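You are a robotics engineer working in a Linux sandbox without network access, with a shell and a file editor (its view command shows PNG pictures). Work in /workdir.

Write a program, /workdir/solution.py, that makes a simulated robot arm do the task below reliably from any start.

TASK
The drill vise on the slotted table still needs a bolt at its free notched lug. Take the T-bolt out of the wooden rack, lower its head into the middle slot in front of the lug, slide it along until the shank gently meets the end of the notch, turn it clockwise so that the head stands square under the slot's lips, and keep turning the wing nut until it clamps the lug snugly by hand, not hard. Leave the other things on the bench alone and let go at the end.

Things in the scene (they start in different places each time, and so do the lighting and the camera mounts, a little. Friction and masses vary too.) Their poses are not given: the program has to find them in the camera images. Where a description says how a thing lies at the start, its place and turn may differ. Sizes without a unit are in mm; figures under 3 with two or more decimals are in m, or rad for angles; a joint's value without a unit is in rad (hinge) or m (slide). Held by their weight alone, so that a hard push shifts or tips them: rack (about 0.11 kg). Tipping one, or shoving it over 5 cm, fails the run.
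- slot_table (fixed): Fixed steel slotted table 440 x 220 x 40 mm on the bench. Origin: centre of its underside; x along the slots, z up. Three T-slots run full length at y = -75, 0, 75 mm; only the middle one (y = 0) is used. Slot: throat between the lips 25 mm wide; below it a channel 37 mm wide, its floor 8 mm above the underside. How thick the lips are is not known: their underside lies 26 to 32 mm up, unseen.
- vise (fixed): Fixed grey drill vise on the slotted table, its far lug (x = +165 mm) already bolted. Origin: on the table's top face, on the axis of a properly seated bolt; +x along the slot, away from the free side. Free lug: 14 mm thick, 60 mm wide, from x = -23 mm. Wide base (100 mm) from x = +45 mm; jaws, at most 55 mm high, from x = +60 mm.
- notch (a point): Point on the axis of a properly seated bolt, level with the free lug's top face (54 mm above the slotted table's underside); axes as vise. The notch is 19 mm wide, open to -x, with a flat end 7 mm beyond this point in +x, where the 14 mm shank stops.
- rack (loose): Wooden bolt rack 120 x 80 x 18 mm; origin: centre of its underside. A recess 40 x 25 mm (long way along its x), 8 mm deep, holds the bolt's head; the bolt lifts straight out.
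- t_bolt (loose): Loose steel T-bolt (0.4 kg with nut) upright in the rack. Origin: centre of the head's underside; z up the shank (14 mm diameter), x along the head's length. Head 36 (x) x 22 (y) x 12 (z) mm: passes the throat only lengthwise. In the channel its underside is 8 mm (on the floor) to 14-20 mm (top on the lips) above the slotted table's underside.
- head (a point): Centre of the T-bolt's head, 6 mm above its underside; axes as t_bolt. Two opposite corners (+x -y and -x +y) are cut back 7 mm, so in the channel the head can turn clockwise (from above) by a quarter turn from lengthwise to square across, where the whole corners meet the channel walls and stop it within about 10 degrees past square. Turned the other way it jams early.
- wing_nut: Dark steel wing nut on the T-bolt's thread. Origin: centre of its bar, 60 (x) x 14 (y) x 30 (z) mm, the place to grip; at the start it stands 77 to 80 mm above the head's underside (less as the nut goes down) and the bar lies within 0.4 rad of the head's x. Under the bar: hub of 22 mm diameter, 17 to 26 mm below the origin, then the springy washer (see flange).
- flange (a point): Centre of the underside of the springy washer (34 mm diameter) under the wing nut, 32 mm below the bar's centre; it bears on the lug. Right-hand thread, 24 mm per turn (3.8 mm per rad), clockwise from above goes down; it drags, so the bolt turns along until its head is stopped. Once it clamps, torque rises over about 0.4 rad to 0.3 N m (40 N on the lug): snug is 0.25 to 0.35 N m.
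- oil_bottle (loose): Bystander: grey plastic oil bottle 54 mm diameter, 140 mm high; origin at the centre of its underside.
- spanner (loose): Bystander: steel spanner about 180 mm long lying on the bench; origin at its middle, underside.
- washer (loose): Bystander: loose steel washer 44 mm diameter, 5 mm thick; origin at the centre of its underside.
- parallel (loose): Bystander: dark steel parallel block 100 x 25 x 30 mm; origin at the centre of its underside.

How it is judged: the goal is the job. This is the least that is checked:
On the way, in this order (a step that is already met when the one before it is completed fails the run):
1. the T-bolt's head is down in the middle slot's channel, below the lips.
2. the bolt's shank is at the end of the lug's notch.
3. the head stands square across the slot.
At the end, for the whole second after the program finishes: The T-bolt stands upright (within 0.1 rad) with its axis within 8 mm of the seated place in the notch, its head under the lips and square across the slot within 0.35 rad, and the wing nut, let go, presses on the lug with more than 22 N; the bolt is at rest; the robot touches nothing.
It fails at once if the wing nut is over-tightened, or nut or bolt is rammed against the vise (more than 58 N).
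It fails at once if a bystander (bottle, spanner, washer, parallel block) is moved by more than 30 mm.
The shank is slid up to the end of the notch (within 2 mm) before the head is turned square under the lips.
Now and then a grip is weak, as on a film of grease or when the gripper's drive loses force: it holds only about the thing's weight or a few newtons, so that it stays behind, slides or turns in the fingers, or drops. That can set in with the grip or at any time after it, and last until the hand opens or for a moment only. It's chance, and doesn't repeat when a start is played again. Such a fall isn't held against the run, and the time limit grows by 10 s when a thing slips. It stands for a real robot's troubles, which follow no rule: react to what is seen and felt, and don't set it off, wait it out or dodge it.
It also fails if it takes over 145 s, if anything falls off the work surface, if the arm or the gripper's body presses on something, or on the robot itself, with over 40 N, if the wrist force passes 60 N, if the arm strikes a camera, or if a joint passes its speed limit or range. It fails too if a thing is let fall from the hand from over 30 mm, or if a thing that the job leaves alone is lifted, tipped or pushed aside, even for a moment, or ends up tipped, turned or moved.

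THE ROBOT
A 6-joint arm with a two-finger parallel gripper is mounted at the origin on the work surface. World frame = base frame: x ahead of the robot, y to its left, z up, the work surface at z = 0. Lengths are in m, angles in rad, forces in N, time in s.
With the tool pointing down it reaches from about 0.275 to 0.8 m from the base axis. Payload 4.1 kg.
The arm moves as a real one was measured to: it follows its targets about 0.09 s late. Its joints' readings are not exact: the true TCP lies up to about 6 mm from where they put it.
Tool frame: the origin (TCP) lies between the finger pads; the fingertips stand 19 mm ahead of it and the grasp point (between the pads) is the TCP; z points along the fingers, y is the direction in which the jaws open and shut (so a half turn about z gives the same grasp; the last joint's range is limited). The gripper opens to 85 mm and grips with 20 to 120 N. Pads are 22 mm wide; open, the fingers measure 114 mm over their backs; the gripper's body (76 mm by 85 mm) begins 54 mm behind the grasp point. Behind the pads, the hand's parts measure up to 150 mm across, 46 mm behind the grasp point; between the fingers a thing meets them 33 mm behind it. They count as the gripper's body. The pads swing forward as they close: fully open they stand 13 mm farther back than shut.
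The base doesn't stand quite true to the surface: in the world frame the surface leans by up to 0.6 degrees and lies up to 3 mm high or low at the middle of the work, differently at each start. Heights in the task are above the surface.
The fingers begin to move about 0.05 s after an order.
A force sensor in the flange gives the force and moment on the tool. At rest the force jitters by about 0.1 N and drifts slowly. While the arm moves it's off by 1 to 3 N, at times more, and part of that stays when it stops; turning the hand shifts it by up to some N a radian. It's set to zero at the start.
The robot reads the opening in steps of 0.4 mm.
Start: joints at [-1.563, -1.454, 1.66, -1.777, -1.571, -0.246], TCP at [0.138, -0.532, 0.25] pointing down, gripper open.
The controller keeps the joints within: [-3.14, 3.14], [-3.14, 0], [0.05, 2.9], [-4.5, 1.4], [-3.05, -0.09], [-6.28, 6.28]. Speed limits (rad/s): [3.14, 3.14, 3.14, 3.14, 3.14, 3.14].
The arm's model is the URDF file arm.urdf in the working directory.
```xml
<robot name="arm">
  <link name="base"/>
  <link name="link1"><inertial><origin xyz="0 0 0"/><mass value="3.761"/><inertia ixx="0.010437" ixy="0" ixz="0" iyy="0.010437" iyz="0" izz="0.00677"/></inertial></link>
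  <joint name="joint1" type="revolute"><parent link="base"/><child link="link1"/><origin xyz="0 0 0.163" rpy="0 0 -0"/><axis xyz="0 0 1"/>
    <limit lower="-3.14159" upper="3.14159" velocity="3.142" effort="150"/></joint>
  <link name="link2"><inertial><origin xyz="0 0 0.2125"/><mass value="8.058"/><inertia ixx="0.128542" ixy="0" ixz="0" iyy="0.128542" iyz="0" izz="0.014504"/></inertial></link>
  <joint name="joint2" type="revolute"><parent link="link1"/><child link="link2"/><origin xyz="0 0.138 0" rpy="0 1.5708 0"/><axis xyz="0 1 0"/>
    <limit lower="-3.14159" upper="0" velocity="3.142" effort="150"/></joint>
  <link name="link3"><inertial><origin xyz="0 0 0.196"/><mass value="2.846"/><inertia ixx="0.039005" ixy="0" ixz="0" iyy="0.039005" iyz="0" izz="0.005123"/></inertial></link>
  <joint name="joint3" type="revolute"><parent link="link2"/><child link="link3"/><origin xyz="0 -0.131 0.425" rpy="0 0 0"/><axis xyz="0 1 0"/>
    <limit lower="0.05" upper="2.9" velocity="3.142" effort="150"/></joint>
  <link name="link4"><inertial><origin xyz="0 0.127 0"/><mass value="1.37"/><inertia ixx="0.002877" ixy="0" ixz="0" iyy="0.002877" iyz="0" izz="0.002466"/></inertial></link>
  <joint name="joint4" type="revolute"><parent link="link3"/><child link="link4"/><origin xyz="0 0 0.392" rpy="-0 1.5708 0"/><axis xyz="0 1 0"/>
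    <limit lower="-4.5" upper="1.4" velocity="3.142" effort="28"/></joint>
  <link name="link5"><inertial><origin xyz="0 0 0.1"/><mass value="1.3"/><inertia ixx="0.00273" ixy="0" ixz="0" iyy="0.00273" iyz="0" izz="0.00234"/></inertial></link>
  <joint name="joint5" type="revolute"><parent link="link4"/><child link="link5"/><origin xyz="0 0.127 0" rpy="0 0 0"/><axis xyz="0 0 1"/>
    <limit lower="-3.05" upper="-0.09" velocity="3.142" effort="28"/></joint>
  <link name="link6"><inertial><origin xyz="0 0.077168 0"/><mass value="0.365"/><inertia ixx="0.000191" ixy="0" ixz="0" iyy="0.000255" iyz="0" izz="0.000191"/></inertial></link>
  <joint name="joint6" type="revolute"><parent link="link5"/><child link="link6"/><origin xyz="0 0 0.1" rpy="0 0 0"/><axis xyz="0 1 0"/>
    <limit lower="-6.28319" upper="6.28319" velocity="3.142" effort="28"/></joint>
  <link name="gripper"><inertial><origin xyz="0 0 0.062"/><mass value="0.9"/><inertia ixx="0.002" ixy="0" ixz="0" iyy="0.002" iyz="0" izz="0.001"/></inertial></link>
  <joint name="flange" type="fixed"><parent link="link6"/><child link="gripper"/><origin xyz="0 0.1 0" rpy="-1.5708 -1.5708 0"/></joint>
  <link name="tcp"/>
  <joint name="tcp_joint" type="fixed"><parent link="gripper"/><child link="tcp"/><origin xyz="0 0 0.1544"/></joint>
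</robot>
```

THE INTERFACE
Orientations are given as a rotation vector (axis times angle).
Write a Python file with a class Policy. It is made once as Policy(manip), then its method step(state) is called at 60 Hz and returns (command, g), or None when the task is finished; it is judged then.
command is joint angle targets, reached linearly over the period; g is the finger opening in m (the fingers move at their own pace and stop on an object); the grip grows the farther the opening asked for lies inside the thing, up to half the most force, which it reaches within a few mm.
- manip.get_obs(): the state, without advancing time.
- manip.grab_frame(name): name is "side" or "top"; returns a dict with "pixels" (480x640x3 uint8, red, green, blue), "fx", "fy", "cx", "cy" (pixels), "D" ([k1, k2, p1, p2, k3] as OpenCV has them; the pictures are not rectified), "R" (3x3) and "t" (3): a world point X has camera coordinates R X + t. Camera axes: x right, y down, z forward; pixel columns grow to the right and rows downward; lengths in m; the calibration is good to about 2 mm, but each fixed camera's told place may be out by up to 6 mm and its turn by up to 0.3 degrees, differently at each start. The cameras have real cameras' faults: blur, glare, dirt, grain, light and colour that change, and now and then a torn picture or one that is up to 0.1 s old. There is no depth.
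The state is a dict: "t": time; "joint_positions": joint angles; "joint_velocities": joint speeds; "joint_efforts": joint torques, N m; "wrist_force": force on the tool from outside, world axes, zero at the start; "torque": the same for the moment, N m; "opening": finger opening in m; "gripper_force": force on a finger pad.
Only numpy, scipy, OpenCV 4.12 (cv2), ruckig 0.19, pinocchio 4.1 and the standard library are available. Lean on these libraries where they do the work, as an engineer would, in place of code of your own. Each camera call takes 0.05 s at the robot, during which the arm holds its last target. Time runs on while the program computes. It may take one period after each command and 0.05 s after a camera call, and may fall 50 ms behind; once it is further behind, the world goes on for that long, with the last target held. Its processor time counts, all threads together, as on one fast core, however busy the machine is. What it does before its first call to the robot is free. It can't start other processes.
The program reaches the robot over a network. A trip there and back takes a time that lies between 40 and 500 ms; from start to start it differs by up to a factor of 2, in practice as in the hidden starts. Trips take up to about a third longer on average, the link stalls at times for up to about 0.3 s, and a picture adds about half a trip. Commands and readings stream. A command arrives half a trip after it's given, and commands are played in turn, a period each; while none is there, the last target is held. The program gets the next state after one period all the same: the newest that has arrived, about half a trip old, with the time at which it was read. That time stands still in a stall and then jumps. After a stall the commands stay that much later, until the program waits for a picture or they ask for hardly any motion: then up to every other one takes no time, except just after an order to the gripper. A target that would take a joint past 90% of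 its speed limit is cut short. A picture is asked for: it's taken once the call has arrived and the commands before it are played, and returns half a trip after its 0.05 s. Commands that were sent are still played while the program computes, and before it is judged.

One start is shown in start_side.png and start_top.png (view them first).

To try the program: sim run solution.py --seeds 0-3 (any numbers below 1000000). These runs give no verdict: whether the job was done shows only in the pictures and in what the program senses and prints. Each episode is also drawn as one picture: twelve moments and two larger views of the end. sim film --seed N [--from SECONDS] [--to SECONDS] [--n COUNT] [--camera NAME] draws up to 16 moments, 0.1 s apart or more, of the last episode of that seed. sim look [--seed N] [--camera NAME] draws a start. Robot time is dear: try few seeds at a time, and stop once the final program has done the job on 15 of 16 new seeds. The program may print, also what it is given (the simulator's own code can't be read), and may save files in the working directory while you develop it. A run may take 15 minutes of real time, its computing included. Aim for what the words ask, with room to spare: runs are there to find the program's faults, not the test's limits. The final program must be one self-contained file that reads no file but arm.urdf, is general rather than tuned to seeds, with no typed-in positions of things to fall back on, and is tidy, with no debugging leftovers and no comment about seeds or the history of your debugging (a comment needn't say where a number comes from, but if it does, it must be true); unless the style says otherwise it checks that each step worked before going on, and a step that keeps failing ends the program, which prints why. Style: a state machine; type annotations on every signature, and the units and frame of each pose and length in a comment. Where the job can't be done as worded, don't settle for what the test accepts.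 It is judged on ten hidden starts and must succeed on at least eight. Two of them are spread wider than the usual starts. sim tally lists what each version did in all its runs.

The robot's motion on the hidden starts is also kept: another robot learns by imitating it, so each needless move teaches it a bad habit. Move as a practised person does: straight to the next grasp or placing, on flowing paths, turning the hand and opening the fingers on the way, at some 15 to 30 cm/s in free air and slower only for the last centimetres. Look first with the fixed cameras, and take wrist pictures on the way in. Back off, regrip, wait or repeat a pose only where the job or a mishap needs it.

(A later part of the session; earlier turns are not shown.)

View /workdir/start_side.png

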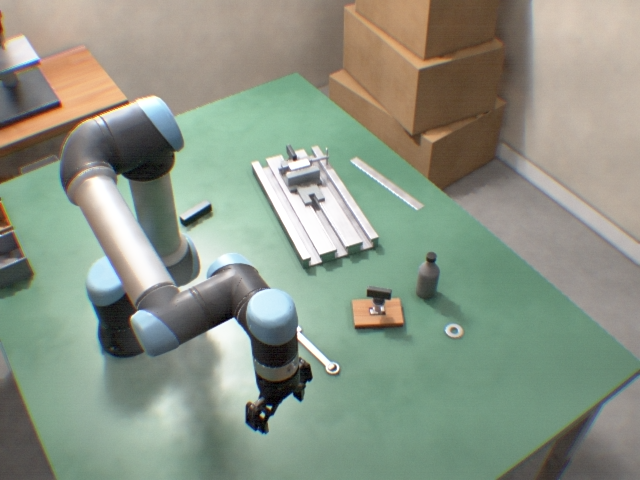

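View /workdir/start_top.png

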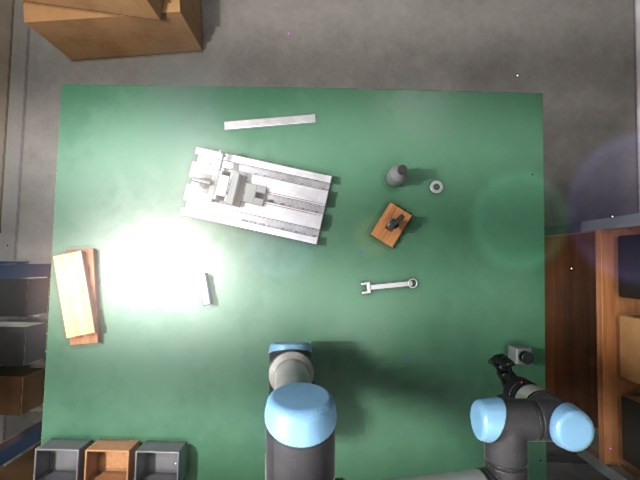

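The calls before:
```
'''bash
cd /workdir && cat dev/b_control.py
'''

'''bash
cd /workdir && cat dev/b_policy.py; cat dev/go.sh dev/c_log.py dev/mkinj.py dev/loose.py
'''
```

```text


# ---------------------------------------------------------------- the robot

PERIOD = 1 / 60  # s
SENSOR_TO_TCP = 0.2544  # m; the moments are about a point this far up the tool's axis
HAND_DOWN = np.diag([1.0, -1.0, -1.0])

GRIP_RISE = 11 * MM  # TCP above the bar's centre: keeps the fingertips off the hub

# A "hand" is [x, y, z, yaw, roll, lean] in the robot frame: the TCP, the yaw of the tool's x, the slope of
# the jaws' axis and a turn about that axis. With no roll and no lean it points down.


def hand_axes(hand: Array) -> Array:
    return Rotation.from_euler("ZXY", hand[3:]).as_matrix() @ HAND_DOWN


def raised(hand: Array, rise: float) -> Array:
    """The hand `rise` m higher."""
    return hand + np.r_[rise * UP, 0, 0, 0]


class Arm:
    """Kinematics."""

    def __init__(self) -> None:
        self.model = pin.buildModelFromUrdf("arm.urdf")
        self.data = self.model.createData()
        self.tcp = self.model.getFrameId("tcp")

    def hand(self, joints: Array) -> Array:
        """The hand at these joint angles, its yaw counting whole turns of the last joint."""
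        pin.framesForwardKinematics(self.model, self.data, joints)
        frame = self.data.oMf[self.tcp]
        yaw, roll, lean = Rotation.from_matrix(frame.rotation @ HAND_DOWN).as_euler("ZXY")
        yaw += math.tau * round((joints[0] - joints[5] - yaw) / math.tau)
        return np.r_[frame.translation, yaw, roll, lean]

    def joints(self, hand: Array, near: Array) -> Array:
        """Joint angles for a hand close to where the angles `near` put it."""
        axes, joints = hand_axes(hand), near
        for _ in range(2):
            jacobian = pin.computeFrameJacobian(self.model, self.data, joints, self.tcp, pin.LOCAL_WORLD_ALIGNED)
            frame = pin.updateFramePlacement(self.model, self.data, self.tcp)
            error = np.r_[hand[:3] - frame.translation, pin.log3(axes @ frame.rotation.T)]
            joints = joints + np.linalg.solve(jacobian, error)
        return joints

    def hides(self, joints: Array, eye: Array, point: Array, radius: float = 0.03) -> bool:
        """Whether the forearm, wrist or hand hides from a camera any of a ball about a point (robot frame, m)."""
        pin.framesForwardKinematics(self.model, self.data, joints)
        knots = [self.data.oMi[joint].translation for joint in range(3, 7)] + [self.data.oMf[self.tcp].translation]
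        body = np.vstack([np.linspace(a, b, 8) for a, b in zip(knots, knots[1:])])
        sight = (eye - point) / np.linalg.norm(eye - point)
        return bool(np.linalg.norm(np.cross(body - point, sight), axis=1).min() < 0.055 + radius)


def progress(move: Array, speed: float) -> Array:
    """Share of a move (a difference of hands) done after each period, at up to `speed` m/s and 6 x that in rad/s."""
    length = max(np.linalg.norm(move[:3]) / speed, np.abs(move[3:]).max() / (6 * speed), 1e-3)  # s at full speed
    limits = ruckig.InputParameter(1)
    limits.target_position = [length]
    limits.max_velocity, limits.max_acceleration, limits.max_jerk = [1.0], [3.5], [25.0]
    path = ruckig.Trajectory(1)
    ruckig.Ruckig(1).calculate(limits, path)
    times = np.arange(1, math.ceil(path.duration / PERIOD) + 1) * PERIOD
    return np.array([path.at_time(min(t, path.duration))[0][0] for t in times]) / length


@dataclass
class Leg:
    """A straight piece of a path."""

    hand: Array  # its end
    speed: float = 0.28  # m/s
    blend: float = 0.0  # m before its end at which the next leg sets in


def flowing_path(start: Array, legs: Sequence[Leg]) -> Array:
    """A hand for each period; the legs overlap, which rounds the corners."""
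    moves = np.diff([start, *(leg.hand for leg in legs)], axis=0)
    shares = [progress(move, leg.speed) for move, leg in zip(moves, legs)]
    begins = [0]
    for move, leg, share, following in zip(moves, legs, shares, shares[1:]):
        left = (1 - share) * max(np.linalg.norm(move[:3]), 0.05 * np.abs(move[3:]).max())
        begins.append(begins[-1] + max(int(np.argmax(left <= leg.blend + 1e-9)), len(share) - len(following)))
    ticks = np.arange(begins[-1] + len(shares[-1]))
    return start + sum(np.outer(np.interp(ticks - begin, np.arange(len(share)), share, left=0), move)
                       for begin, share, move in zip(begins, shares, moves))


class Follower:
    """Smooth approach, along one axis, to a limit that moves with the readings."""

    def __init__(self, top_speed: float, acceleration: float) -> None:
        self.top_speed, self.acceleration, self.speed = top_speed, acceleration, 0.0

    def step(self, room: float) -> float:
        """How far to go in this period, with `room` left to the limit."""
        room = max(room, 0.0)
        wanted = min(self.top_speed, room / 0.12, math.sqrt(self.acceleration * room))
        self.speed = min(wanted, self.speed + self.acceleration * PERIOD)
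        return self.speed * PERIOD


class Belief:
    """Kalman filter for where the held nut is.

    State, m: robot frame less scene frame near the hand (x, y, z), then the nut's
    offset from the TCP along the bar, across it and upward.
    """

    def __init__(self) -> None:
        self.mean = np.zeros(6)
        self.cov = np.diag(np.square([4 * MM, 4 * MM, 2.5 * MM, 0, 0, 0]))

    @staticmethod
    def mapping(yaw: float) -> Array:
        """From the state to the nut in the scene frame less the TCP in the robot frame."""
        return np.column_stack([-np.eye(3), heading(yaw), heading(yaw + math.pi / 2), UP])

    def nut(self, hand: Array) -> Array:
        """The nut's position (scene frame, m) with the hand there."""
        return hand[:3] + self.mapping(hand[3]) @ self.mean

    def hand(self, nut: Array, yaw: float) -> Array:
        """The hand, pointing down, that puts the nut there (scene frame, m)."""
        return np.r_[nut - self.mapping(yaw) @ self.mean, yaw, 0.0, 0.0]

    def spread(self, yaw: float, direction: Array) -> float:
        """Standard deviation of the nut's position in a direction, m."""
        row = direction @ self.mapping(yaw)
        return math.sqrt(row @ self.cov @ row)

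    def update(self, row: Array, surprise: float, sigma: float) -> None:
        """Take in that `row` times the state was `surprise` more than thought, within `sigma` (m)."""
        gain = self.cov @ row / (row @ self.cov @ row + sigma ** 2)
        self.mean = self.mean + gain * surprise
        self.cov = self.cov - np.outer(gain, row @ self.cov)

    def observe(self, hand: Array, direction: Array, nut: Array, sigma: float) -> None:
        """With the hand there, the nut was level with `nut` (scene frame, m) in this direction."""
        self.update(direction @ self.mapping(hand[3]), direction @ (nut - self.nut(hand)), sigma)

    def touch(self, hand: Array, direction: Array, nut: Array, sigma: float) -> None:
        """Like observe(), for a contact: it is believed however far off it comes."""
        self.loosen(np.r_[direction, 0, 0, 0] * (direction @ (nut - self.nut(hand))))
        self.observe(hand, direction, nut, sigma)

    def loosen(self, change: Array) -> None:
        """Allow for a change of the state (m) like this one, either way; or for each of several."""
        changes = np.atleast_2d(change)
        self.cov = self.cov + changes.T @ changes

    def let_go(self) -> None:
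        """Forget the last grip, and expect the next as it is aimed."""
        self.mean[3:] = 0, 0, -GRIP_RISE
        self.cov[3:] = self.cov[:, 3:] = 0


class ThroatSearch:
    """Odds for where the slot's throat is across the slot (m) and how the head must be turned to pass it."""

    PLAY = 1.5 * MM

    def __init__(self, spread: float, turn_spread: float) -> None:
        self.shift, self.turn = np.meshgrid(np.arange(-12, 12.1, 0.25) * MM, np.arange(-0.3, 0.301, 0.01))
        self.odds = ((np.exp(-0.5 * (self.shift / spread) ** 2) + 0.03 * np.exp(-0.5 * (self.shift / 5 / MM) ** 2))
                     * (np.exp(-0.5 * (self.turn / turn_spread) ** 2) + 0.04 * np.exp(-0.5 * (self.turn / 0.12) ** 2)))

    def overlaps(self, shift: float, turn: float) -> tuple[Array, Array]:
        """For each case, whether a try there lands on the left lip, and on the right one."""
        skew = turn - self.turn
        play = self.PLAY - np.maximum(18 * MM * skew, -11 * MM * skew)  # clockwise, the cut corners lead
        return shift - self.shift > play, self.shift - shift > play

    def landed(self, shift: float, turn: float, lever: float) -> None:
        """A try there met a lip, which bore on the head `lever` m to the left of its middle."""
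        left, right = self.overlaps(shift, turn)
        on_left = 0.5 + 0.42 * math.tanh(lever / (6 * MM))
        self.odds *= np.select([left & right, left, right], [0.5, on_left, 1 - on_left], 0.02)

    def best(self) -> tuple[float, float]:
        """The shift (m) and turn most likely to pass."""
        tries = itertools.product(np.arange(-10, 10.1, 0.5) * MM, np.arange(-0.24, 0.241, 0.03))
        return max(tries, key=lambda attempt: self.odds[~np.logical_or(*self.overlaps(*attempt))].sum())


def fit_idle_moment(samples: Sequence[tuple[float, float]]) -> Array:
    """Factors of 1, cos(yaw) and sin(yaw) in the moment about z (N m) that is read with no load."""
    yaws, moments = np.array(samples).T
    terms = np.column_stack([np.ones_like(yaws), np.cos(yaws), np.sin(yaws)])
    return np.linalg.solve(terms.T @ terms + 0.01 * np.eye(3), terms.T @ moments)


def grasp_by_ends(nut: Array, axes: Array, twist: float, scene: Scene, yaw: float) -> tuple[Array, Array]:
    """TCP (m) and axes (scene frame, z back up the hand) to grip a fallen bolt by the ends of its bar.

    The hand comes from the nut's side, so that it needn't lean too far when the bolt is upright again.
    """
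    jaws = axes[:, 0] * math.copysign(1, axes[:, 0] @ heading(yaw + math.pi / 2))
    if abs(jaws[2]) > 0.65:
        raise Failure("the bolt lies with its bar on end")
    sideways = np.cross(jaws, axes[:, 2])
    ground = min((solid.corners @ turn.T + origin)[:, 2].min() for solid, turn, origin in bolt_parts(nut, axes, twist))
    tips = np.array(list(itertools.product((-11, 11), (-37, 37), [-14]))) * MM  # as they shut on the bar's ends
    hull = np.array([(x * i, y * j, z) for x, y, z in ((11, 45, 0), (11, 45, 15), (11, 50, 30), (19, 40, 40),
                                                      (10, 75, 46), (38, 42, 54))
                     for i in (-1, 1) for j in (-1, -0.85, 0.85, 1)]) * MM  # of the open hand

    def overlap(points: Array, pose: Array, size: Sequence[float]) -> float:
        """How deep the points (scene frame) reach into a block on the bench, of half length, half width, height (m)."""
        return float((size - np.abs((points - pose[:3]) @ rot_z(pose[3]))).min(1).max())

    options = []
    for most, shift in itertools.product((1.0, 1.15, 1.3), (0.0, 5 * MM, 10 * MM)):
        lean = float(np.clip(math.atan2(sideways[2], axes[2, 2]), -most, most))
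        back = math.cos(lean) * axes[:, 2] + math.sin(lean) * sideways
        frame = np.column_stack([np.cross(jaws, back), jaws, back])
        aim = nut - shift * axes[:, 2]
        tcp = aim + back * max((max(ground, 0.0) + 5 * MM - (aim + tips @ frame.T)[:, 2].min()) / back[2], -2 * MM)
        body = tcp + hull @ frame.T
        depth = max(overlap(body, scene.table, (0.22, 0.11, TABLE_TOP)), overlap(body, scene.rack, (0.06, 0.04, 0.018)))
        options.append((max(depth, -3 * MM), tcp, frame))
    return min(options, key=lambda option: option[0])[1:]


@dataclass
class Reading:
    hand: Array  # as the joints give it
    load: Array  # force (N) and moment (N m) on the tool, robot frame
    opening: float  # m
    pad_force: float  # N


class Slip(Exception):
    """The grip on the bolt has given way."""
```

```text
class State(enum.Enum):
    SURVEY = enum.auto()
    REACH = enum.auto()
    GRIP = enum.auto()
    CARRY = enum.auto()
    INSERT = enum.auto()
    BOTTOM = enum.auto()
    SLIDE = enum.auto()
    SQUARE = enum.auto()
    TIGHTEN = enum.auto()
    RELEASE = enum.auto()
    REGRIP = enum.auto()
    LOCATE = enum.auto()
    ERECT = enum.auto()
    DONE = enum.auto()


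Steps = Generator[None, None, Any]  # yields once for each period

OPEN = 48 * MM  # finger opening about the bar
SHUT = 5 * MM  # well inside the bar, for a firm grip
ENTRY = -55 * MM  # along the slot from the seat: where the head goes in, clear of the lug
HOVER = 12 * MM  # head above the table before it goes in
RIDE = 3.5 * MM  # head above the channel's floor: under the thickest lips, with the flange over the lug
HEAD_DEPTH = 82 * MM  # of the held bolt's head below the TCP
GLINT_SHIFT = 3.3 * MM  # by which the glinting table looks too near to the side camera, as touches show
SIDE_STIFFNESS = 5500.0  # N/m, sideways at the held bolt's head
GRIP_STIFFNESS = 55000.0  # N/m, along the held bolt
QUARTER = 1.62  # turn from lengthwise at which the channel's walls stop the head
SNUG = (0.29, 0.335)  # N m
CLAMP_RATE = 1.0  # N m per rad: the steepest that the torque rises
LEAN = 9.0  # N on the nut as it clamps: eases the thread, so that snug is well clamped however rough it is
MAX_VISITS = 5  # to any one state


class Policy:
    """State machine: each state's handler moves the hand a period at a time and returns the next state."""

    def __init__(self, manip: Any) -> None:
        self.manip = manip
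        self.arm = Arm()
        self.surveyor = Surveyor()
        self.belief = Belief()
        self.state = State.SURVEY
        self.steps = self.run()
        self.readings: deque[Reading] = deque(maxlen=90)
        self.free_air: list[tuple[float, float]] = []  # yaw, and the moment about z read there with no load
        self.joints = np.zeros(0)  # last target
        self.hand = np.zeros(6)  # last target
        self.stride = np.zeros(6)  # last change of the target
        self.opening = 85 * MM  # last order, m
        self.holding = False
        self.tare = np.zeros(6)  # load with the bolt hanging free
        self.sag = np.zeros(6)  # read hand less its target, likewise
        self.idle = np.zeros(3)  # moment about z with no load, N m: the factors of 1, cos(yaw) and sin(yaw)
        self.lengthwise = 0.0  # the hand's yaw with the head along the slot
        self.caught = 0.0  # the nut's height (scene frame, m) when the head came up against the lips
        self.scene: Scene
        self.bolt: Bolt  # where it last stood
        self.fallen: tuple[Array, Array]  # the nut's position (m) and axes when the bolt lies or leans, scene frame

    def step(self, state: dict[str, Any]) -> tuple[Array, float] | None:
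        joints = np.array(state["joint_positions"])
        if not self.readings:
            self.joints, self.hand = joints, self.arm.hand(joints)
        self.readings.append(Reading(self.arm.hand(joints), np.r_[state["wrist_force"], state["torque"]],
                                     state["opening"], state["gripper_force"]))
        before = self.hand.copy()
        try:
            next(self.steps)
        except StopIteration:
            return None
        self.stride = self.hand - before
        self.joints = self.arm.joints(self.hand, self.joints)
        return self.joints, self.opening

    def run(self) -> Steps:
        handlers: dict[State, Callable[[], Steps]] = {
            State.SURVEY: self.survey, State.REACH: self.reach, State.GRIP: self.grip, State.CARRY: self.carry,
            State.INSERT: self.insert, State.BOTTOM: self.bottom, State.SLIDE: self.slide, State.SQUARE: self.square,
            State.TIGHTEN: self.tighten, State.RELEASE: self.release,
            State.REGRIP: self.regrip, State.LOCATE: self.locate, State.ERECT: self.erect,
        }
        visits = dict.fromkeys(State, 0)
        while self.state is not State.DONE:
            visits[self.state] += 1
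            try:
                if visits[self.state] > MAX_VISITS:
                    raise Failure("this step keeps failing")
                self.state = yield from handlers[self.state]()
            except Slip as slip:
                print(f"{self.state.name}: {slip}")
                self.holding = False
                self.state = State.REGRIP if self.state is State.TIGHTEN else State.LOCATE
            except Failure as failure:
                print(f"Giving up in {self.state.name}: {failure}")
                return

    # ------------------------------------------------------------ sensing

    def recent(self, count: int) -> list[Reading]:
        return list(self.readings)[-count:]

    def load(self, count: int) -> Array:
        """Mean force and moment (robot frame) over the last readings, beyond the tare."""
        return np.mean([reading.load for reading in self.recent(count)], axis=0) - self.tare

    def side_force(self, count: int) -> Array:
        """Level force on the held bolt's foot (robot frame, N). The moments tell it best: they hardly drift."""
        moment = self.load(count)[3:]
        return np.array([-moment[1], moment[0], 0.0]) / (SENSOR_TO_TCP + HEAD_DEPTH)

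    def torque(self) -> float:
        """Torque on the nut, N m, clockwise."""
        yaw = self.felt_hand(5)[3]
        off_axis = np.cross(self.belief.mean[3] * heading(yaw), self.side_force(5))[2]
        return self.load(5)[5] + self.tare[5] - self.idle @ [1, math.cos(yaw), math.sin(yaw)] - off_axis

    def felt_hand(self, count: int = 1) -> Array:
        """Where the hand was at the last readings, comparable with its targets."""
        return np.mean([reading.hand for reading in self.recent(count)], axis=0) - self.sag

    def stiffness(self) -> float:
        """Vertical stiffness of the arm, N/m: it falls with the reach."""
        return 4700.0 / float(self.hand[:2] @ self.hand[:2])

    def take_tare(self) -> Steps:
        """Note the load and the arm's sag, with the hand at rest and free."""
        yield from self.wait(7 * PERIOD)
        self.tare = np.mean([reading.load for reading in self.recent(6)], axis=0)
        self.sag = self.readings[-1].hand - self.hand

    def look(self, name: str) -> View:
        view = View(self.manip.grab_frame(name))
        view.eye = self.scene.views[name].eye.copy()
        return view

    def sight_held_nut(self, in_rack: bool) -> None:
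        """Correct the belief from a side picture of the bolt in the fingers, if it can be made out."""
        view, scene = self.look("side"), self.scene
        expected = Bolt(np.r_[self.belief.nut(self.hand), self.hand[3]], self.bolt.twist)
        level, upward = view.across(expected.nut[:3])
        view.eye += scene.side_at_rack if in_rack else GLINT_SHIFT * np.cross(level, UP)
        seen = find_held_nut(view, None if in_rack else scene.views["side"], expected,
                             self.hand[:3] - self.belief.mean[:3], scene.rack if in_rack else None)
        if seen is None:
            return
        nut, tcp = seen
        if in_rack:
            offset = np.r_[0, 0, 0, level @ rot_z(self.hand[3])]
            self.belief.update(offset, level @ (nut - tcp) - offset @ self.belief.mean, 1.8 * MM)
        elif upward @ (nut - expected.nut[:3]) < -7 * MM:
            print("The bolt has slid down in the fingers")
            self.belief.loosen(np.array([0, 0, 0, 0, 0, 15 * MM]))
        self.belief.observe(self.hand, level, nut, 0.8 * MM)
        self.belief.observe(self.hand, upward, nut, 1.3 * MM)

    # ------------------------------------------------------------ moving

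    def tick(self) -> Steps:
        """Let a period pass, and watch the grip."""
        yield
        if not self.holding:
            return
        recent = self.recent(4)
        if all(reading.opening < 9 * MM for reading in recent):
            raise Slip("the bolt has left the fingers")
        in_slot = self.state in (State.SLIDE, State.SQUARE, State.TIGHTEN)  # elsewhere, opening would drop it
        if in_slot and all(reading.pad_force < 15 or reading.opening > 16.5 * MM for reading in recent):
            raise Slip("the fingers have lost their force")

    def wait(self, seconds: float) -> Steps:
        for _ in range(round(seconds / PERIOD)):
            yield from self.tick()

    def travel(self, *legs: Leg) -> Steps:
        """Follow a path. In free air, note how the moment's zero depends on the yaw."""
        for self.hand in flowing_path(self.hand, legs):
            yield from self.tick()
            reading = self.readings[-1]
            if self.state in (State.REACH, State.CARRY) and np.abs(reading.load[3:5]).max() < 0.4:
                self.free_air.append((reading.hand[3], reading.load[5]))

    def catch_up(self) -> Steps:
        """Wait until the readings show the hand at its target and still."""
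        for _ in range(90):
            yield from self.tick()
            hands = np.array([reading.hand[:3] for reading in self.recent(6)])
            still = np.ptp(hands, axis=0).max() < 0.08 * MM and abs(self.load(3) - self.load(9))[2] < 0.3
            if still and np.abs(self.readings[-1].hand - self.hand).max() < 2 * MM:
                return

    def close_fingers(self, width: float) -> Steps:
        """Close on a thing this wide (m), slowly for the last of the way."""
        while self.opening > width - 9 * MM:
            self.opening -= (0.12 if self.opening > width + 20 * MM else 0.05) * PERIOD
            yield from self.tick()
        yield from self.wait(0.1)

    def await_fingers(self) -> Steps:
        """Wait until the readings show the fingers shut on something, or on nothing."""
        for _ in range(70):
            yield from self.tick()
            if all(reading.pad_force > 15 or reading.opening < self.opening + 1 * MM for reading in self.recent(8)):
                return

    def probe(self, direction: Array, clear: float, end: float, lead: float, speed: float,
              touched: Callable[[], bool]) -> Steps:
        """Move in a direction (robot frame) until `touched`, or for `end` m; returns whether it touched.

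        The way is known to be free for `clear` m. Beyond that the target runs at most `lead` m
        ahead of the readings, which bounds the force however late they come.
        """
        origin = direction @ self.hand[:3]
        follower = Follower(speed, 0.3)
        while not touched():
            reached = direction @ self.felt_hand()[:3] - origin
            if reached >= end:
                return False
            self.hand[:3] += direction * follower.step(max(clear, reached + lead) + origin - direction @ self.hand[:3])
            if self.state in (State.INSERT, State.BOTTOM, State.SLIDE):
                self.ease_off_walls()
            yield from self.tick()
        return True

    def lower(self, height: float, doubt: float, speed: float) -> Steps:
        """Go down until something is felt with the TCP within `doubt` of `height` (robot frame, m)."""
        above = self.hand[2] - height
        return (yield from self.probe(-UP, above - doubt, above + doubt, 25.0 / self.stiffness(), speed, self.pressed))

    def pressed(self) -> bool:
        """Whether the hand bears on something below, rather than rubs on a wall."""
        return bool(self.load(4)[2] > 3.0 + np.linalg.norm(self.side_force(4)))

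    def ease_off_walls(self) -> None:
        """Step aside from a wall of the slot or the notch that the bolt rubs on."""
        left = heading(self.scene.seat[3] + math.pi / 2)
        force = self.side_force(3) @ left
        if abs(force) > 0.5 + 0.5 * abs(self.load(3)[2]):
            free = left @ self.felt_hand(3)[:3] + force / SIDE_STIFFNESS + math.copysign(0.7 * MM, force)
            self.hand[:3] += left * np.clip(0.2 * (free - left @ self.hand[:3]), -0.2 * MM, 0.2 * MM)

    def turn_about_bolt(self, turn: float, height: float) -> None:
        """Aim at this turn from lengthwise with the nut at this height (scene frame, m), yielding to side forces."""
        forward = heading(self.scene.seat[3])
        left = np.cross(UP, forward)
        seated = self.scene.seat[:3] - 0.4 * MM * forward + height * UP
        felt, force = self.felt_hand(3), self.side_force(3)
        turned, bend = self.lengthwise - felt[3], force / SIDE_STIFFNESS
        self.belief.loosen(np.diag([0.04, 0.04, 0, 0.02, 0.02, 0]) * MM)
        press = abs(self.load(3)[2])
        if press < 4.0 or np.linalg.norm(force) > 0.5 * press:  # pressing bends the arm sideways too
            if turned > 1.3 or abs(force @ left) > 0.4 + 0.3 * abs(force @ forward):
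                # The play: of the shank in the notch, then of the head in the channel.
                play = min(2.5 * MM, 18.5 * MM * (1 - math.sin(min(turned + 0.22, math.pi / 2))))
                self.belief.observe(felt, left, seated - bend - math.copysign(play, force @ left) * left, 1.2 * MM)
            if force @ forward < -0.6 - 0.7 * abs(force @ left):
                self.belief.observe(felt, forward, seated + 0.4 * MM * forward - bend, 1.2 * MM)
        target = self.belief.hand(seated, self.lengthwise - turn)
        self.hand[:3] += np.clip((target - self.hand)[:3] * [0.4, 0.4, 1.0], -0.3 * MM, 0.3 * MM)
        self.hand[3] = target[3]

    def nut_at(self, along: float, head_height: float) -> Array:
        """The nut (scene frame, m) with the bolt `along` the slot from the seat and its head's underside that high."""
        seat = self.scene.seat
        return seat[:3] + along * heading(seat[3]) + (head_height + nut_height(self.bolt.twist)) * UP

    def in_slot(self, nut: Array) -> bool:
        """Whether an upright bolt with its nut there (scene frame, m) has its head down in the middle slot."""
        x, y, z = (nut - self.scene.table[:3]) @ rot_z(self.scene.table[3])
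        return bool(abs(x) < 0.22 and abs(y) < 12 * MM and z < 0.1)

    def entry_yaw(self) -> float:
        """The hand's yaw that lays the head along the slot and leaves the last joint room for a whole turn."""
        seat = self.scene.seat
        return nearest_half_turn(seat[3] + self.bolt.twist, math.atan2(seat[1], seat[0]) + 0.1 + math.pi / 2)

    def way_across(self, goal: Array, speed: float = 0.28) -> list[Leg]:
        """Legs that take the held bolt up and across to above the hand `goal`, past the vise and the bottle."""
        start, seat = self.hand, self.scene.seat
        line = np.linspace(start, goal, 40)
        vise = seat[:2] + np.outer([0.07, 0.12, 0.17], heading(seat[3])[:2])
        over_vise = np.linalg.norm(line[:, None, :2] - vise, axis=-1).min() < 0.085
        line[:, 2] = max(start[2] + 0.02, goal[2] + (0.07 if over_vise else 0.015))
        away = line[:, :2] - self.scene.bottle[:2]
        nearest = int(np.argmin(np.linalg.norm(away, axis=1)))
        gap = float(np.linalg.norm(away[nearest]))
        detour = []
        if gap < 0.08 and 0 < nearest < len(line) - 1:
< truncated lines 290-409 >
...rd)
        seated = self.nut_at(0.0, CHANNEL_FLOOR + RIDE)
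        doubt = 2 * self.belief.spread(self.hand[3], forward) + 1 * MM
        distance = forward @ (seated - self.belief.nut(self.hand))
        yield from self.travel(Leg(self.belief.hand(seated - distance * forward, self.hand[3]), speed=0.03))

        def stopped() -> bool:
            """Whether it is held back by more than the friction of a wall or of the floor."""
            force = self.side_force(2)
            return bool(-force @ forward > 1.5 + abs(force @ left) + max(self.load(4)[2], 0.0))

        if not (yield from self.probe(forward, distance - doubt, distance + doubt + 8 * MM, 1.7 * MM, 0.05, stopped)):
            raise Slip("the shank didn't meet the end of the notch")
        felt, touching = self.felt_hand(2), seated - self.side_force(2) / SIDE_STIFFNESS
        print("end", np.round([(self.belief.nut(felt) - touching) @ forward, doubt, (self.belief.nut(felt) - touching) @ left, self.belief.mean[3]],4)*1e3)
        if forward @ (touching - self.belief.nut(felt)) > doubt + 8 * MM:
            raise Slip("the bolt stopped short of the notch's end")
        self.belief.touch(felt, forward, touching, 0.4 * MM)
        self.belief.touch(felt, left, touching, 1.5 * MM)
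        return State.SQUARE

    def square(self) -> Steps:
        """Turn the head across the slot, drawing it up on the way until the lips are felt to hold it."""
        self.idle = fit_idle_moment(self.free_air)
        self.belief.loosen(np.r_[heading(self.hand[3]), 1, 0, 0] * 1.0 * MM)  # only turning shows where the axis is
        turning, rising = Follower(0.9, 2.0), Follower(0.005, 0.1)
        height = start = self.belief.nut(self.hand)[2]
        lowest, highest = (lips - 12 * MM + nut_height(self.bolt.twist) for lips in (26 * MM, 32 * MM))
        while True:
            felt = self.felt_hand(2)
            turned, reached = self.lengthwise - felt[3], self.belief.nut(felt)[2]
            self.dbg = (turned, self.torque(), self.load(5)[2], *self.side_force(5)[:2])
            pull = -self.load(3)[2]
            if reached > start + 1 * MM and pull > 4.0 + np.linalg.norm(self.side_force(3)):
                break
            if reached > highest + 3 * MM:
                raise Slip("the lips didn't hold the head down")
            ordered = self.lengthwise - self.hand[3]
            if ordered > 0.6:
                height += rising.step(max(lowest - 0.5 * MM, reached + 22.0 / self.stiffness()) - height)
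            self.turn_about_bolt(ordered + turning.step(1.4 - ordered), height)
            yield from self.tick()
        self.caught = reached - pull / GRIP_STIFFNESS
        print("lips", round((reached - lowest) * 1e3 + 26, 1), round(turned, 2))
        return State.TIGHTEN

    def tighten(self) -> Steps:
        """Finish the quarter turn, follow the nut down its thread, and stop when it is snug."""
        on_lug, slack = LUG_TOP + FLANGE_DROP, 0.6 * MM  # the head hangs this far under the lips
        lands = QUARTER + (self.caught - slack - on_lug) / PITCH  # turn at which the flange meets the lug

        def planned(turn: float) -> float:
            """The nut's height, scene frame, m. The washer takes up part of the thread's travel."""
            return np.interp(turn, [QUARTER, lands, lands + 0.15, lands + 0.65],
                             [self.caught - slack, on_lug, on_lug - 0.2 * MM, on_lug - 1.5 * MM])

        def lean(turn: float) -> float:
            return np.interp(turn, [lands - 0.05, lands + 0.25], [0.0, LEAN])

        turning, sink, unloaded = Follower(1.1, 2.0), 0.0, on_lug
        while True:
            felt, torque, press = self.felt_hand(5), self.torque(), self.load(5)[2]
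            turned, ordered = self.lengthwise - felt[3], self.lengthwise - self.hand[3]
            self.dbg = (turned, torque, press, *self.side_force(5)[:2])
            height = self.belief.nut(felt)[2] + press / GRIP_STIFFNESS
            if torque < 0.11:
                unloaded = min(height, on_lug + 0.7 * MM)
            # A smooth thread clamps harder for its torque. The washer's squeeze shows that, and less torque will do.
            snug = np.interp(unloaded - height, [0.9 * MM, 1.3 * MM], SNUG[::-1])
            if turned > lands and torque > snug - 0.012 and ordered - turned < 0.05:
                break
            if ordered > lands + 1.5:
                raise Failure("the nut turns without clamping")
            # The target leads the readings by no more than the turn that would be left if it clamped now.
            ordered += turning.step(max(lands + 0.1, turned + (snug - torque) / CLAMP_RATE) - ordered)
            if turned > QUARTER and abs(press - lean(turned)) > 2.5:  # the nut isn't where the plan has it
                sink = min(sink + 0.06 * (planned(turned) - height - sink), 3 * MM)
            give = 1 / self.stiffness() + 1 / GRIP_STIFFNESS
            self.turn_about_bolt(ordered, planned(ordered) - sink - lean(ordered) * give)
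            yield from self.tick()
        print("snug", np.round([turned, turned - lands, torque, press, sink*1e3, (unloaded-height)*1e3],3), (self.belief.mean*1e3).round(1))
        return State.RELEASE

    def release(self) -> Steps:
        """Let go and lift the hand clear."""
        self.holding = False
        self.opening = 36 * MM
        yield from self.wait(0.2)
        yield from self.travel(Leg(raised(self.hand, 0.08), speed=0.18))
        yield from self.catch_up()
        if self.readings[-1].opening < 30 * MM:
            raise Failure("the fingers didn't open")
        return State.DONE

    # ------------------------------------------------------------ mishaps

    def regrip(self) -> Steps:
        """Take a fresh grip on the nut where it stopped turning; the slot and the notch hold the bolt meanwhile."""
        firm = [reading for reading in self.readings if reading.pad_force > 15 and reading.opening < 14.5 * MM]
        yaw = (firm[-1].hand[3] if firm else self.hand[3]) + 0.02
        run_down = PITCH * max(self.lengthwise - yaw - QUARTER, 0.0)
        nut = self.nut_at(-0.4 * MM, CHANNEL_FLOOR - run_down)
        nut[2] = max(nut[2], min(LUG_TOP + FLANGE_DROP, self.belief.nut(self.hand)[2]))
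        self.opening = 32 * MM
        yield from self.wait(0.2)
        yield from self.travel(Leg(self.belief.hand(nut, yaw), 0.1))
        yield from self.close_fingers(14 * MM)
        yield from self.await_fingers()
        self.belief.loosen(np.diag([0, 0, 0, 1.0, 0.5, 0]) * MM)
        self.holding = True
        return State.TIGHTEN

    def locate(self) -> Steps:
        """Move the open hand out of the cameras' way and find the bolt."""
        near, stride = self.belief.nut(self.felt_hand()), self.stride
        self.opening = max(self.opening, OPEN)
        for share in np.linspace(1, 0, 12):
            self.hand = self.hand + share * stride
            yield from self.tick()
        above = np.r_[self.hand[:2], max(self.hand[2], 0.22), self.hand[3:]]
        for swing in np.arange(0.3, 1.3, 0.1):
            bearing = math.atan2(near[1], near[0]) + swing
            aside = np.r_[0.5 * heading(bearing)[:2], 0.25, self.hand[3], 0, 0]
            joints = functools.reduce(lambda last, hand: self.arm.joints(hand, last),
                                      np.linspace(self.hand, aside, 12), self.joints)
            if not any(self.arm.hides(joints, view.eye, near, 0.12) for view in self.scene.views.values()):
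                break
        yield from self.travel(Leg(above, 0.2, 0.04), Leg(aside, 0.28))
        views = {name: self.look(name) for name in self.scene.views}
        nut, axes = find_loose_bolt(views, self.scene, near, self.bolt.twist)
        print("found", (nut*1e3).round(1), axes[:, 2].round(2), axes[:, 0].round(2))
        self.belief.loosen(np.diag([2.0, 2.0, 1.0, 0, 0, 0]) * MM)
        self.bolt = Bolt(np.r_[nut, math.atan2(axes[1, 0], axes[0, 0])], self.bolt.twist, 1.5 * MM)
        self.fallen = nut, axes
        return State.REACH if axes[2, 2] > math.cos(0.5 if self.in_slot(nut) else 0.15) else State.ERECT

    def erect(self) -> Steps:
        """Pick up the fallen bolt by the ends of its bar and stand it on the slotted table."""
        nut, axes = self.fallen
        tcp, frame = grasp_by_ends(nut, axes, self.bolt.twist, self.scene, self.hand[3])
        back, angles = frame[:, 2], Rotation.from_matrix(frame).as_euler("ZXY")
        angles[0] += math.tau * round((self.hand[3] - angles[0]) / math.tau)
        clear = np.r_[tcp + 0.05 * back + self.belief.mean[:3], angles]
        self.opening = 85 * MM
        yield from self.travel(Leg(np.r_[clear[:2], 0.2, angles], 0.22, 0.02), Leg(clear, 0.15))
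        yield from self.catch_up()
        yield from self.take_tare()
        if (yield from self.probe(-back, 0.035, 0.049, 1.5 * MM, 0.05, self.pressed)):
            yield from self.travel(Leg(self.felt_hand() + np.r_[9 * MM * back, 0, 0, 0], 0.05))
        held = (nut + self.belief.mean[:3] - self.hand[:3]) @ frame * [1, 0, 1]  # the nut in the hand's axes, m
        yield from self.close_fingers(60 * MM)
        yield from self.await_fingers()
        if self.readings[-1].opening < 56 * MM:
            raise Slip("the fingers didn't close on the bar's ends")

        left = heading(self.scene.seat[3] + math.pi / 2)
        stand = self.nut_at(-0.12, TABLE_TOP) - math.copysign(37.5 * MM, left @ self.scene.seat[:3]) * left
        # The hand leans square to the arm and to its right, where the wrist stays clear of the table.
        lean = -math.atan2(axes[:, 2] @ frame[:, 0], axes[:, 2] @ back)
        yaw = math.atan2(stand[1], stand[0]) - 0.27 - math.copysign(math.pi / 2, lean)
        frame = Rotation.from_euler("ZXY", [yaw, 0, lean]).as_matrix()
        placed = np.r_[stand - frame @ held + self.belief.mean[:3], yaw, 0, lean]
        yield from self.travel(*self.way_across(raised(placed, 0.02), 0.18), Leg(raised(placed, 0.015), 0.1))
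        yield from self.catch_up()
        yield from self.take_tare()
        if self.readings[-1].opening < 56 * MM or not (yield from self.lower(placed[2], 0.009, 0.02)):
            raise Slip("the bolt didn't come down on the table")
        yield from self.travel(Leg(self.felt_hand(), 0.03))
        self.opening = 85 * MM
        yield from self.wait(0.3)
        clear = self.hand + np.r_[0.05 * frame[:, 2], 0, 0, 0]
        yield from self.travel(Leg(clear, 0.12, 0.01), Leg(np.r_[clear[:2], 0.21, yaw, 0, 0], 0.18))
        self.bolt = Bolt(np.r_[stand, yaw + math.pi / 2], self.bolt.twist, 1.0 * MM)
        return State.REACH
#!/bin/bash
cd /workdir; cat dev/a_vision.py dev/b_control.py dev/b_policy.py > solution.py; cat solution.py dev/c_log.py $2 > dev/logged.py
sim run dev/logged.py --seeds $1 > dev/last.log; cat dev/last.log >> dev/all.log; grep -v "drawn, pic" dev/last.log | grep -v "KEY\|printed:" | sed 's/(forces smoothed.*limit)//'; grep -o "film_[0-9_]*" dev/last.log | xargs
python - <<'F'
import re,os
t=open('/workdir/dev/last.log').read()
for blk in re.split(r'(?=^seed \d+:)',t,flags=re.M):
    m=re.match(r'seed (\d+):.*?KEY (\d+)',blk,re.S)
    if m: os.rename(f'/workdir/dev/log/k{m[2]}.pkl',f'/workdir/dev/log/r{m[1]}.pkl')
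F


import pickle as _pk, time as _tm
_P=Policy
class _M:
    def __init__(s,m,o): s.m=m; s.o=o
    def get_obs(s): return s.m.get_obs()
    def grab_frame(s,n):
        f=s.m.grab_frame(n); o=s.o
        o.pics.append(dict(name=n,frame=f,state=o.state.name,hand=o.hand.copy(),mean=o.belief.mean.copy(),cov=o.belief.cov.copy(),i=len(o.log),bolt=vars(o.bolt).copy() if hasattr(o,'bolt') else None)); return f
class Policy(_P):
    def __init__(s,m):
        s.pics=[]; s.log=[]; s.dbg=(0,)*5; super().__init__(_M(m,s))
    def step(s,st):
        t=_tm.process_time()
        try: r=super().step(st)
        except Exception:
            import traceback; traceback.print_exc(); print(traceback.format_exc()); r=None
        s.log.append(dict(st,state=s.state.name,hand=s.hand.copy(),felt=s.readings[-1].hand-s.sag,g=s.opening,mean=s.belief.mean.copy(),dbg=s.dbg,tare=s.tare.copy(),cpu=_tm.process_time()-t))
        if r is None:
            k=int(abs(s.pics[0]['frame']['t'][0])*1e7)%1000000
            sc={a:(vars(b) if a=='bolt' else {n:v.eye for n,v in b.items()} if a=='views' else b) for a,b in vars(s.scene).items()} if hasattr(s,'scene') else None
            _pk.dump((s.log,s.pics,sc),open(f'/workdir/dev/log/k{k}.pkl','wb')); print('KEY',k)
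            print(' '.join(f"{l['state']}@{l['t']:.1f}" for i,l in enumerate(s.log) if i==0 or l['state']!=s.log[i-1]['state']))
        return r
import sys
# state, seconds into it, duration, opening(mm)
open('/workdir/dev/d_inj.py','w').write('''
_P3=Policy
PLAN=%s
class Policy(_P3):
    def step(s,st):
        r=super().step(st)
        if r is None: return r
        if not hasattr(s,'inj'):
            if not s.pics: return r
            k=int(abs(s.pics[0]['frame']['t'][0])*1e7); s.inj=PLAN[k%%len(PLAN)]; s.cnt=0; s.over=False; print('INJECT',s.inj)
        name,t0,dur,g=s.inj
        if (s.state.name==name or s.cnt>t0*60) and not s.over:
            s.cnt+=1
            if s.cnt>t0*60:
                if s.cnt>(t0+dur)*60 or s.opening>.02: s.over=True
                else: return r[0],g*1e-3
        return r
'''%sys.argv[1])
import sys,pickle,time; sys.path.insert(0,'/workdir/dev')
import a_vision as A; from a_vision import *
np.set_printoptions(precision=2,suppress=True,linewidth=200)
S=Surveyor(); ims=[]
for s in sys.argv[1:]:
    log,pics,sc=pickle.load(open(f'/workdir/dev/log/{s}.pkl','rb'))
    top,side=[View(p['frame']) for p in pics if p['state']=='SURVEY'][-2:]
    new=S.survey(top,side,lambda e,p:not sc['side_at_rack'].any())
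    L=[p for p in pics if p['state']=='LOCATE']
    for i in range(0,min(len(L),6),2):
        V={p['name']:View(p['frame']) for p in L[i:i+2]}
        for n in V: V[n].eye=new.views[n].eye.copy()
        j=L[i]['i']
        while log[j-1]['state']=='LOCATE': j-=1
        t=time.process_time()
        tw=new.bolt.twist
        try: nut,ax=find_loose_bolt(V,new,log[j]["felt"][:3],tw)
        except Failure as e: print(s,e); v,ax=A.find_loose_bolt.dbg[3][0]; nut=v[:3]; tw=0
        print(s,nut*1e3,ax[:,2],ax[:,0],np.array(A.find_loose_bolt.dbg[4]),round(time.process_time()-t,1))
        for p in L[i:i+2]:
            P=Patch(V[p['name']],nut-.03*ax[:,2]); f=(P.draw(bolt_parts(nut,ax,tw)).astype(int)+8)//9; f=cv2.resize(f,(384,384),interpolation=0)
            im=cv2.resize(p['frame']['pixels'][P.corner[1]:,P.corner[0]:,::-1][:64,:64],(384,384),interpolation=cv2.INTER_CUBIC)
            im[1:,1:][(f[1:,1:]!=f[:-1,1:])|(f[1:,1:]!=f[1:,:-1])]=(0,0,255); im=im[32:-32,32:-32].copy(); cv2.putText(im,s,(5,20),0,.6,(0,255,255),2); ims.append(im)
while len(ims)%6: ims.append(ims[0]*0)
cv2.imwrite('/workdir/dev/z1.png',np.vstack([np.hstack(ims[i:i+6]) for i in range(0,len(ims),6)]))
```

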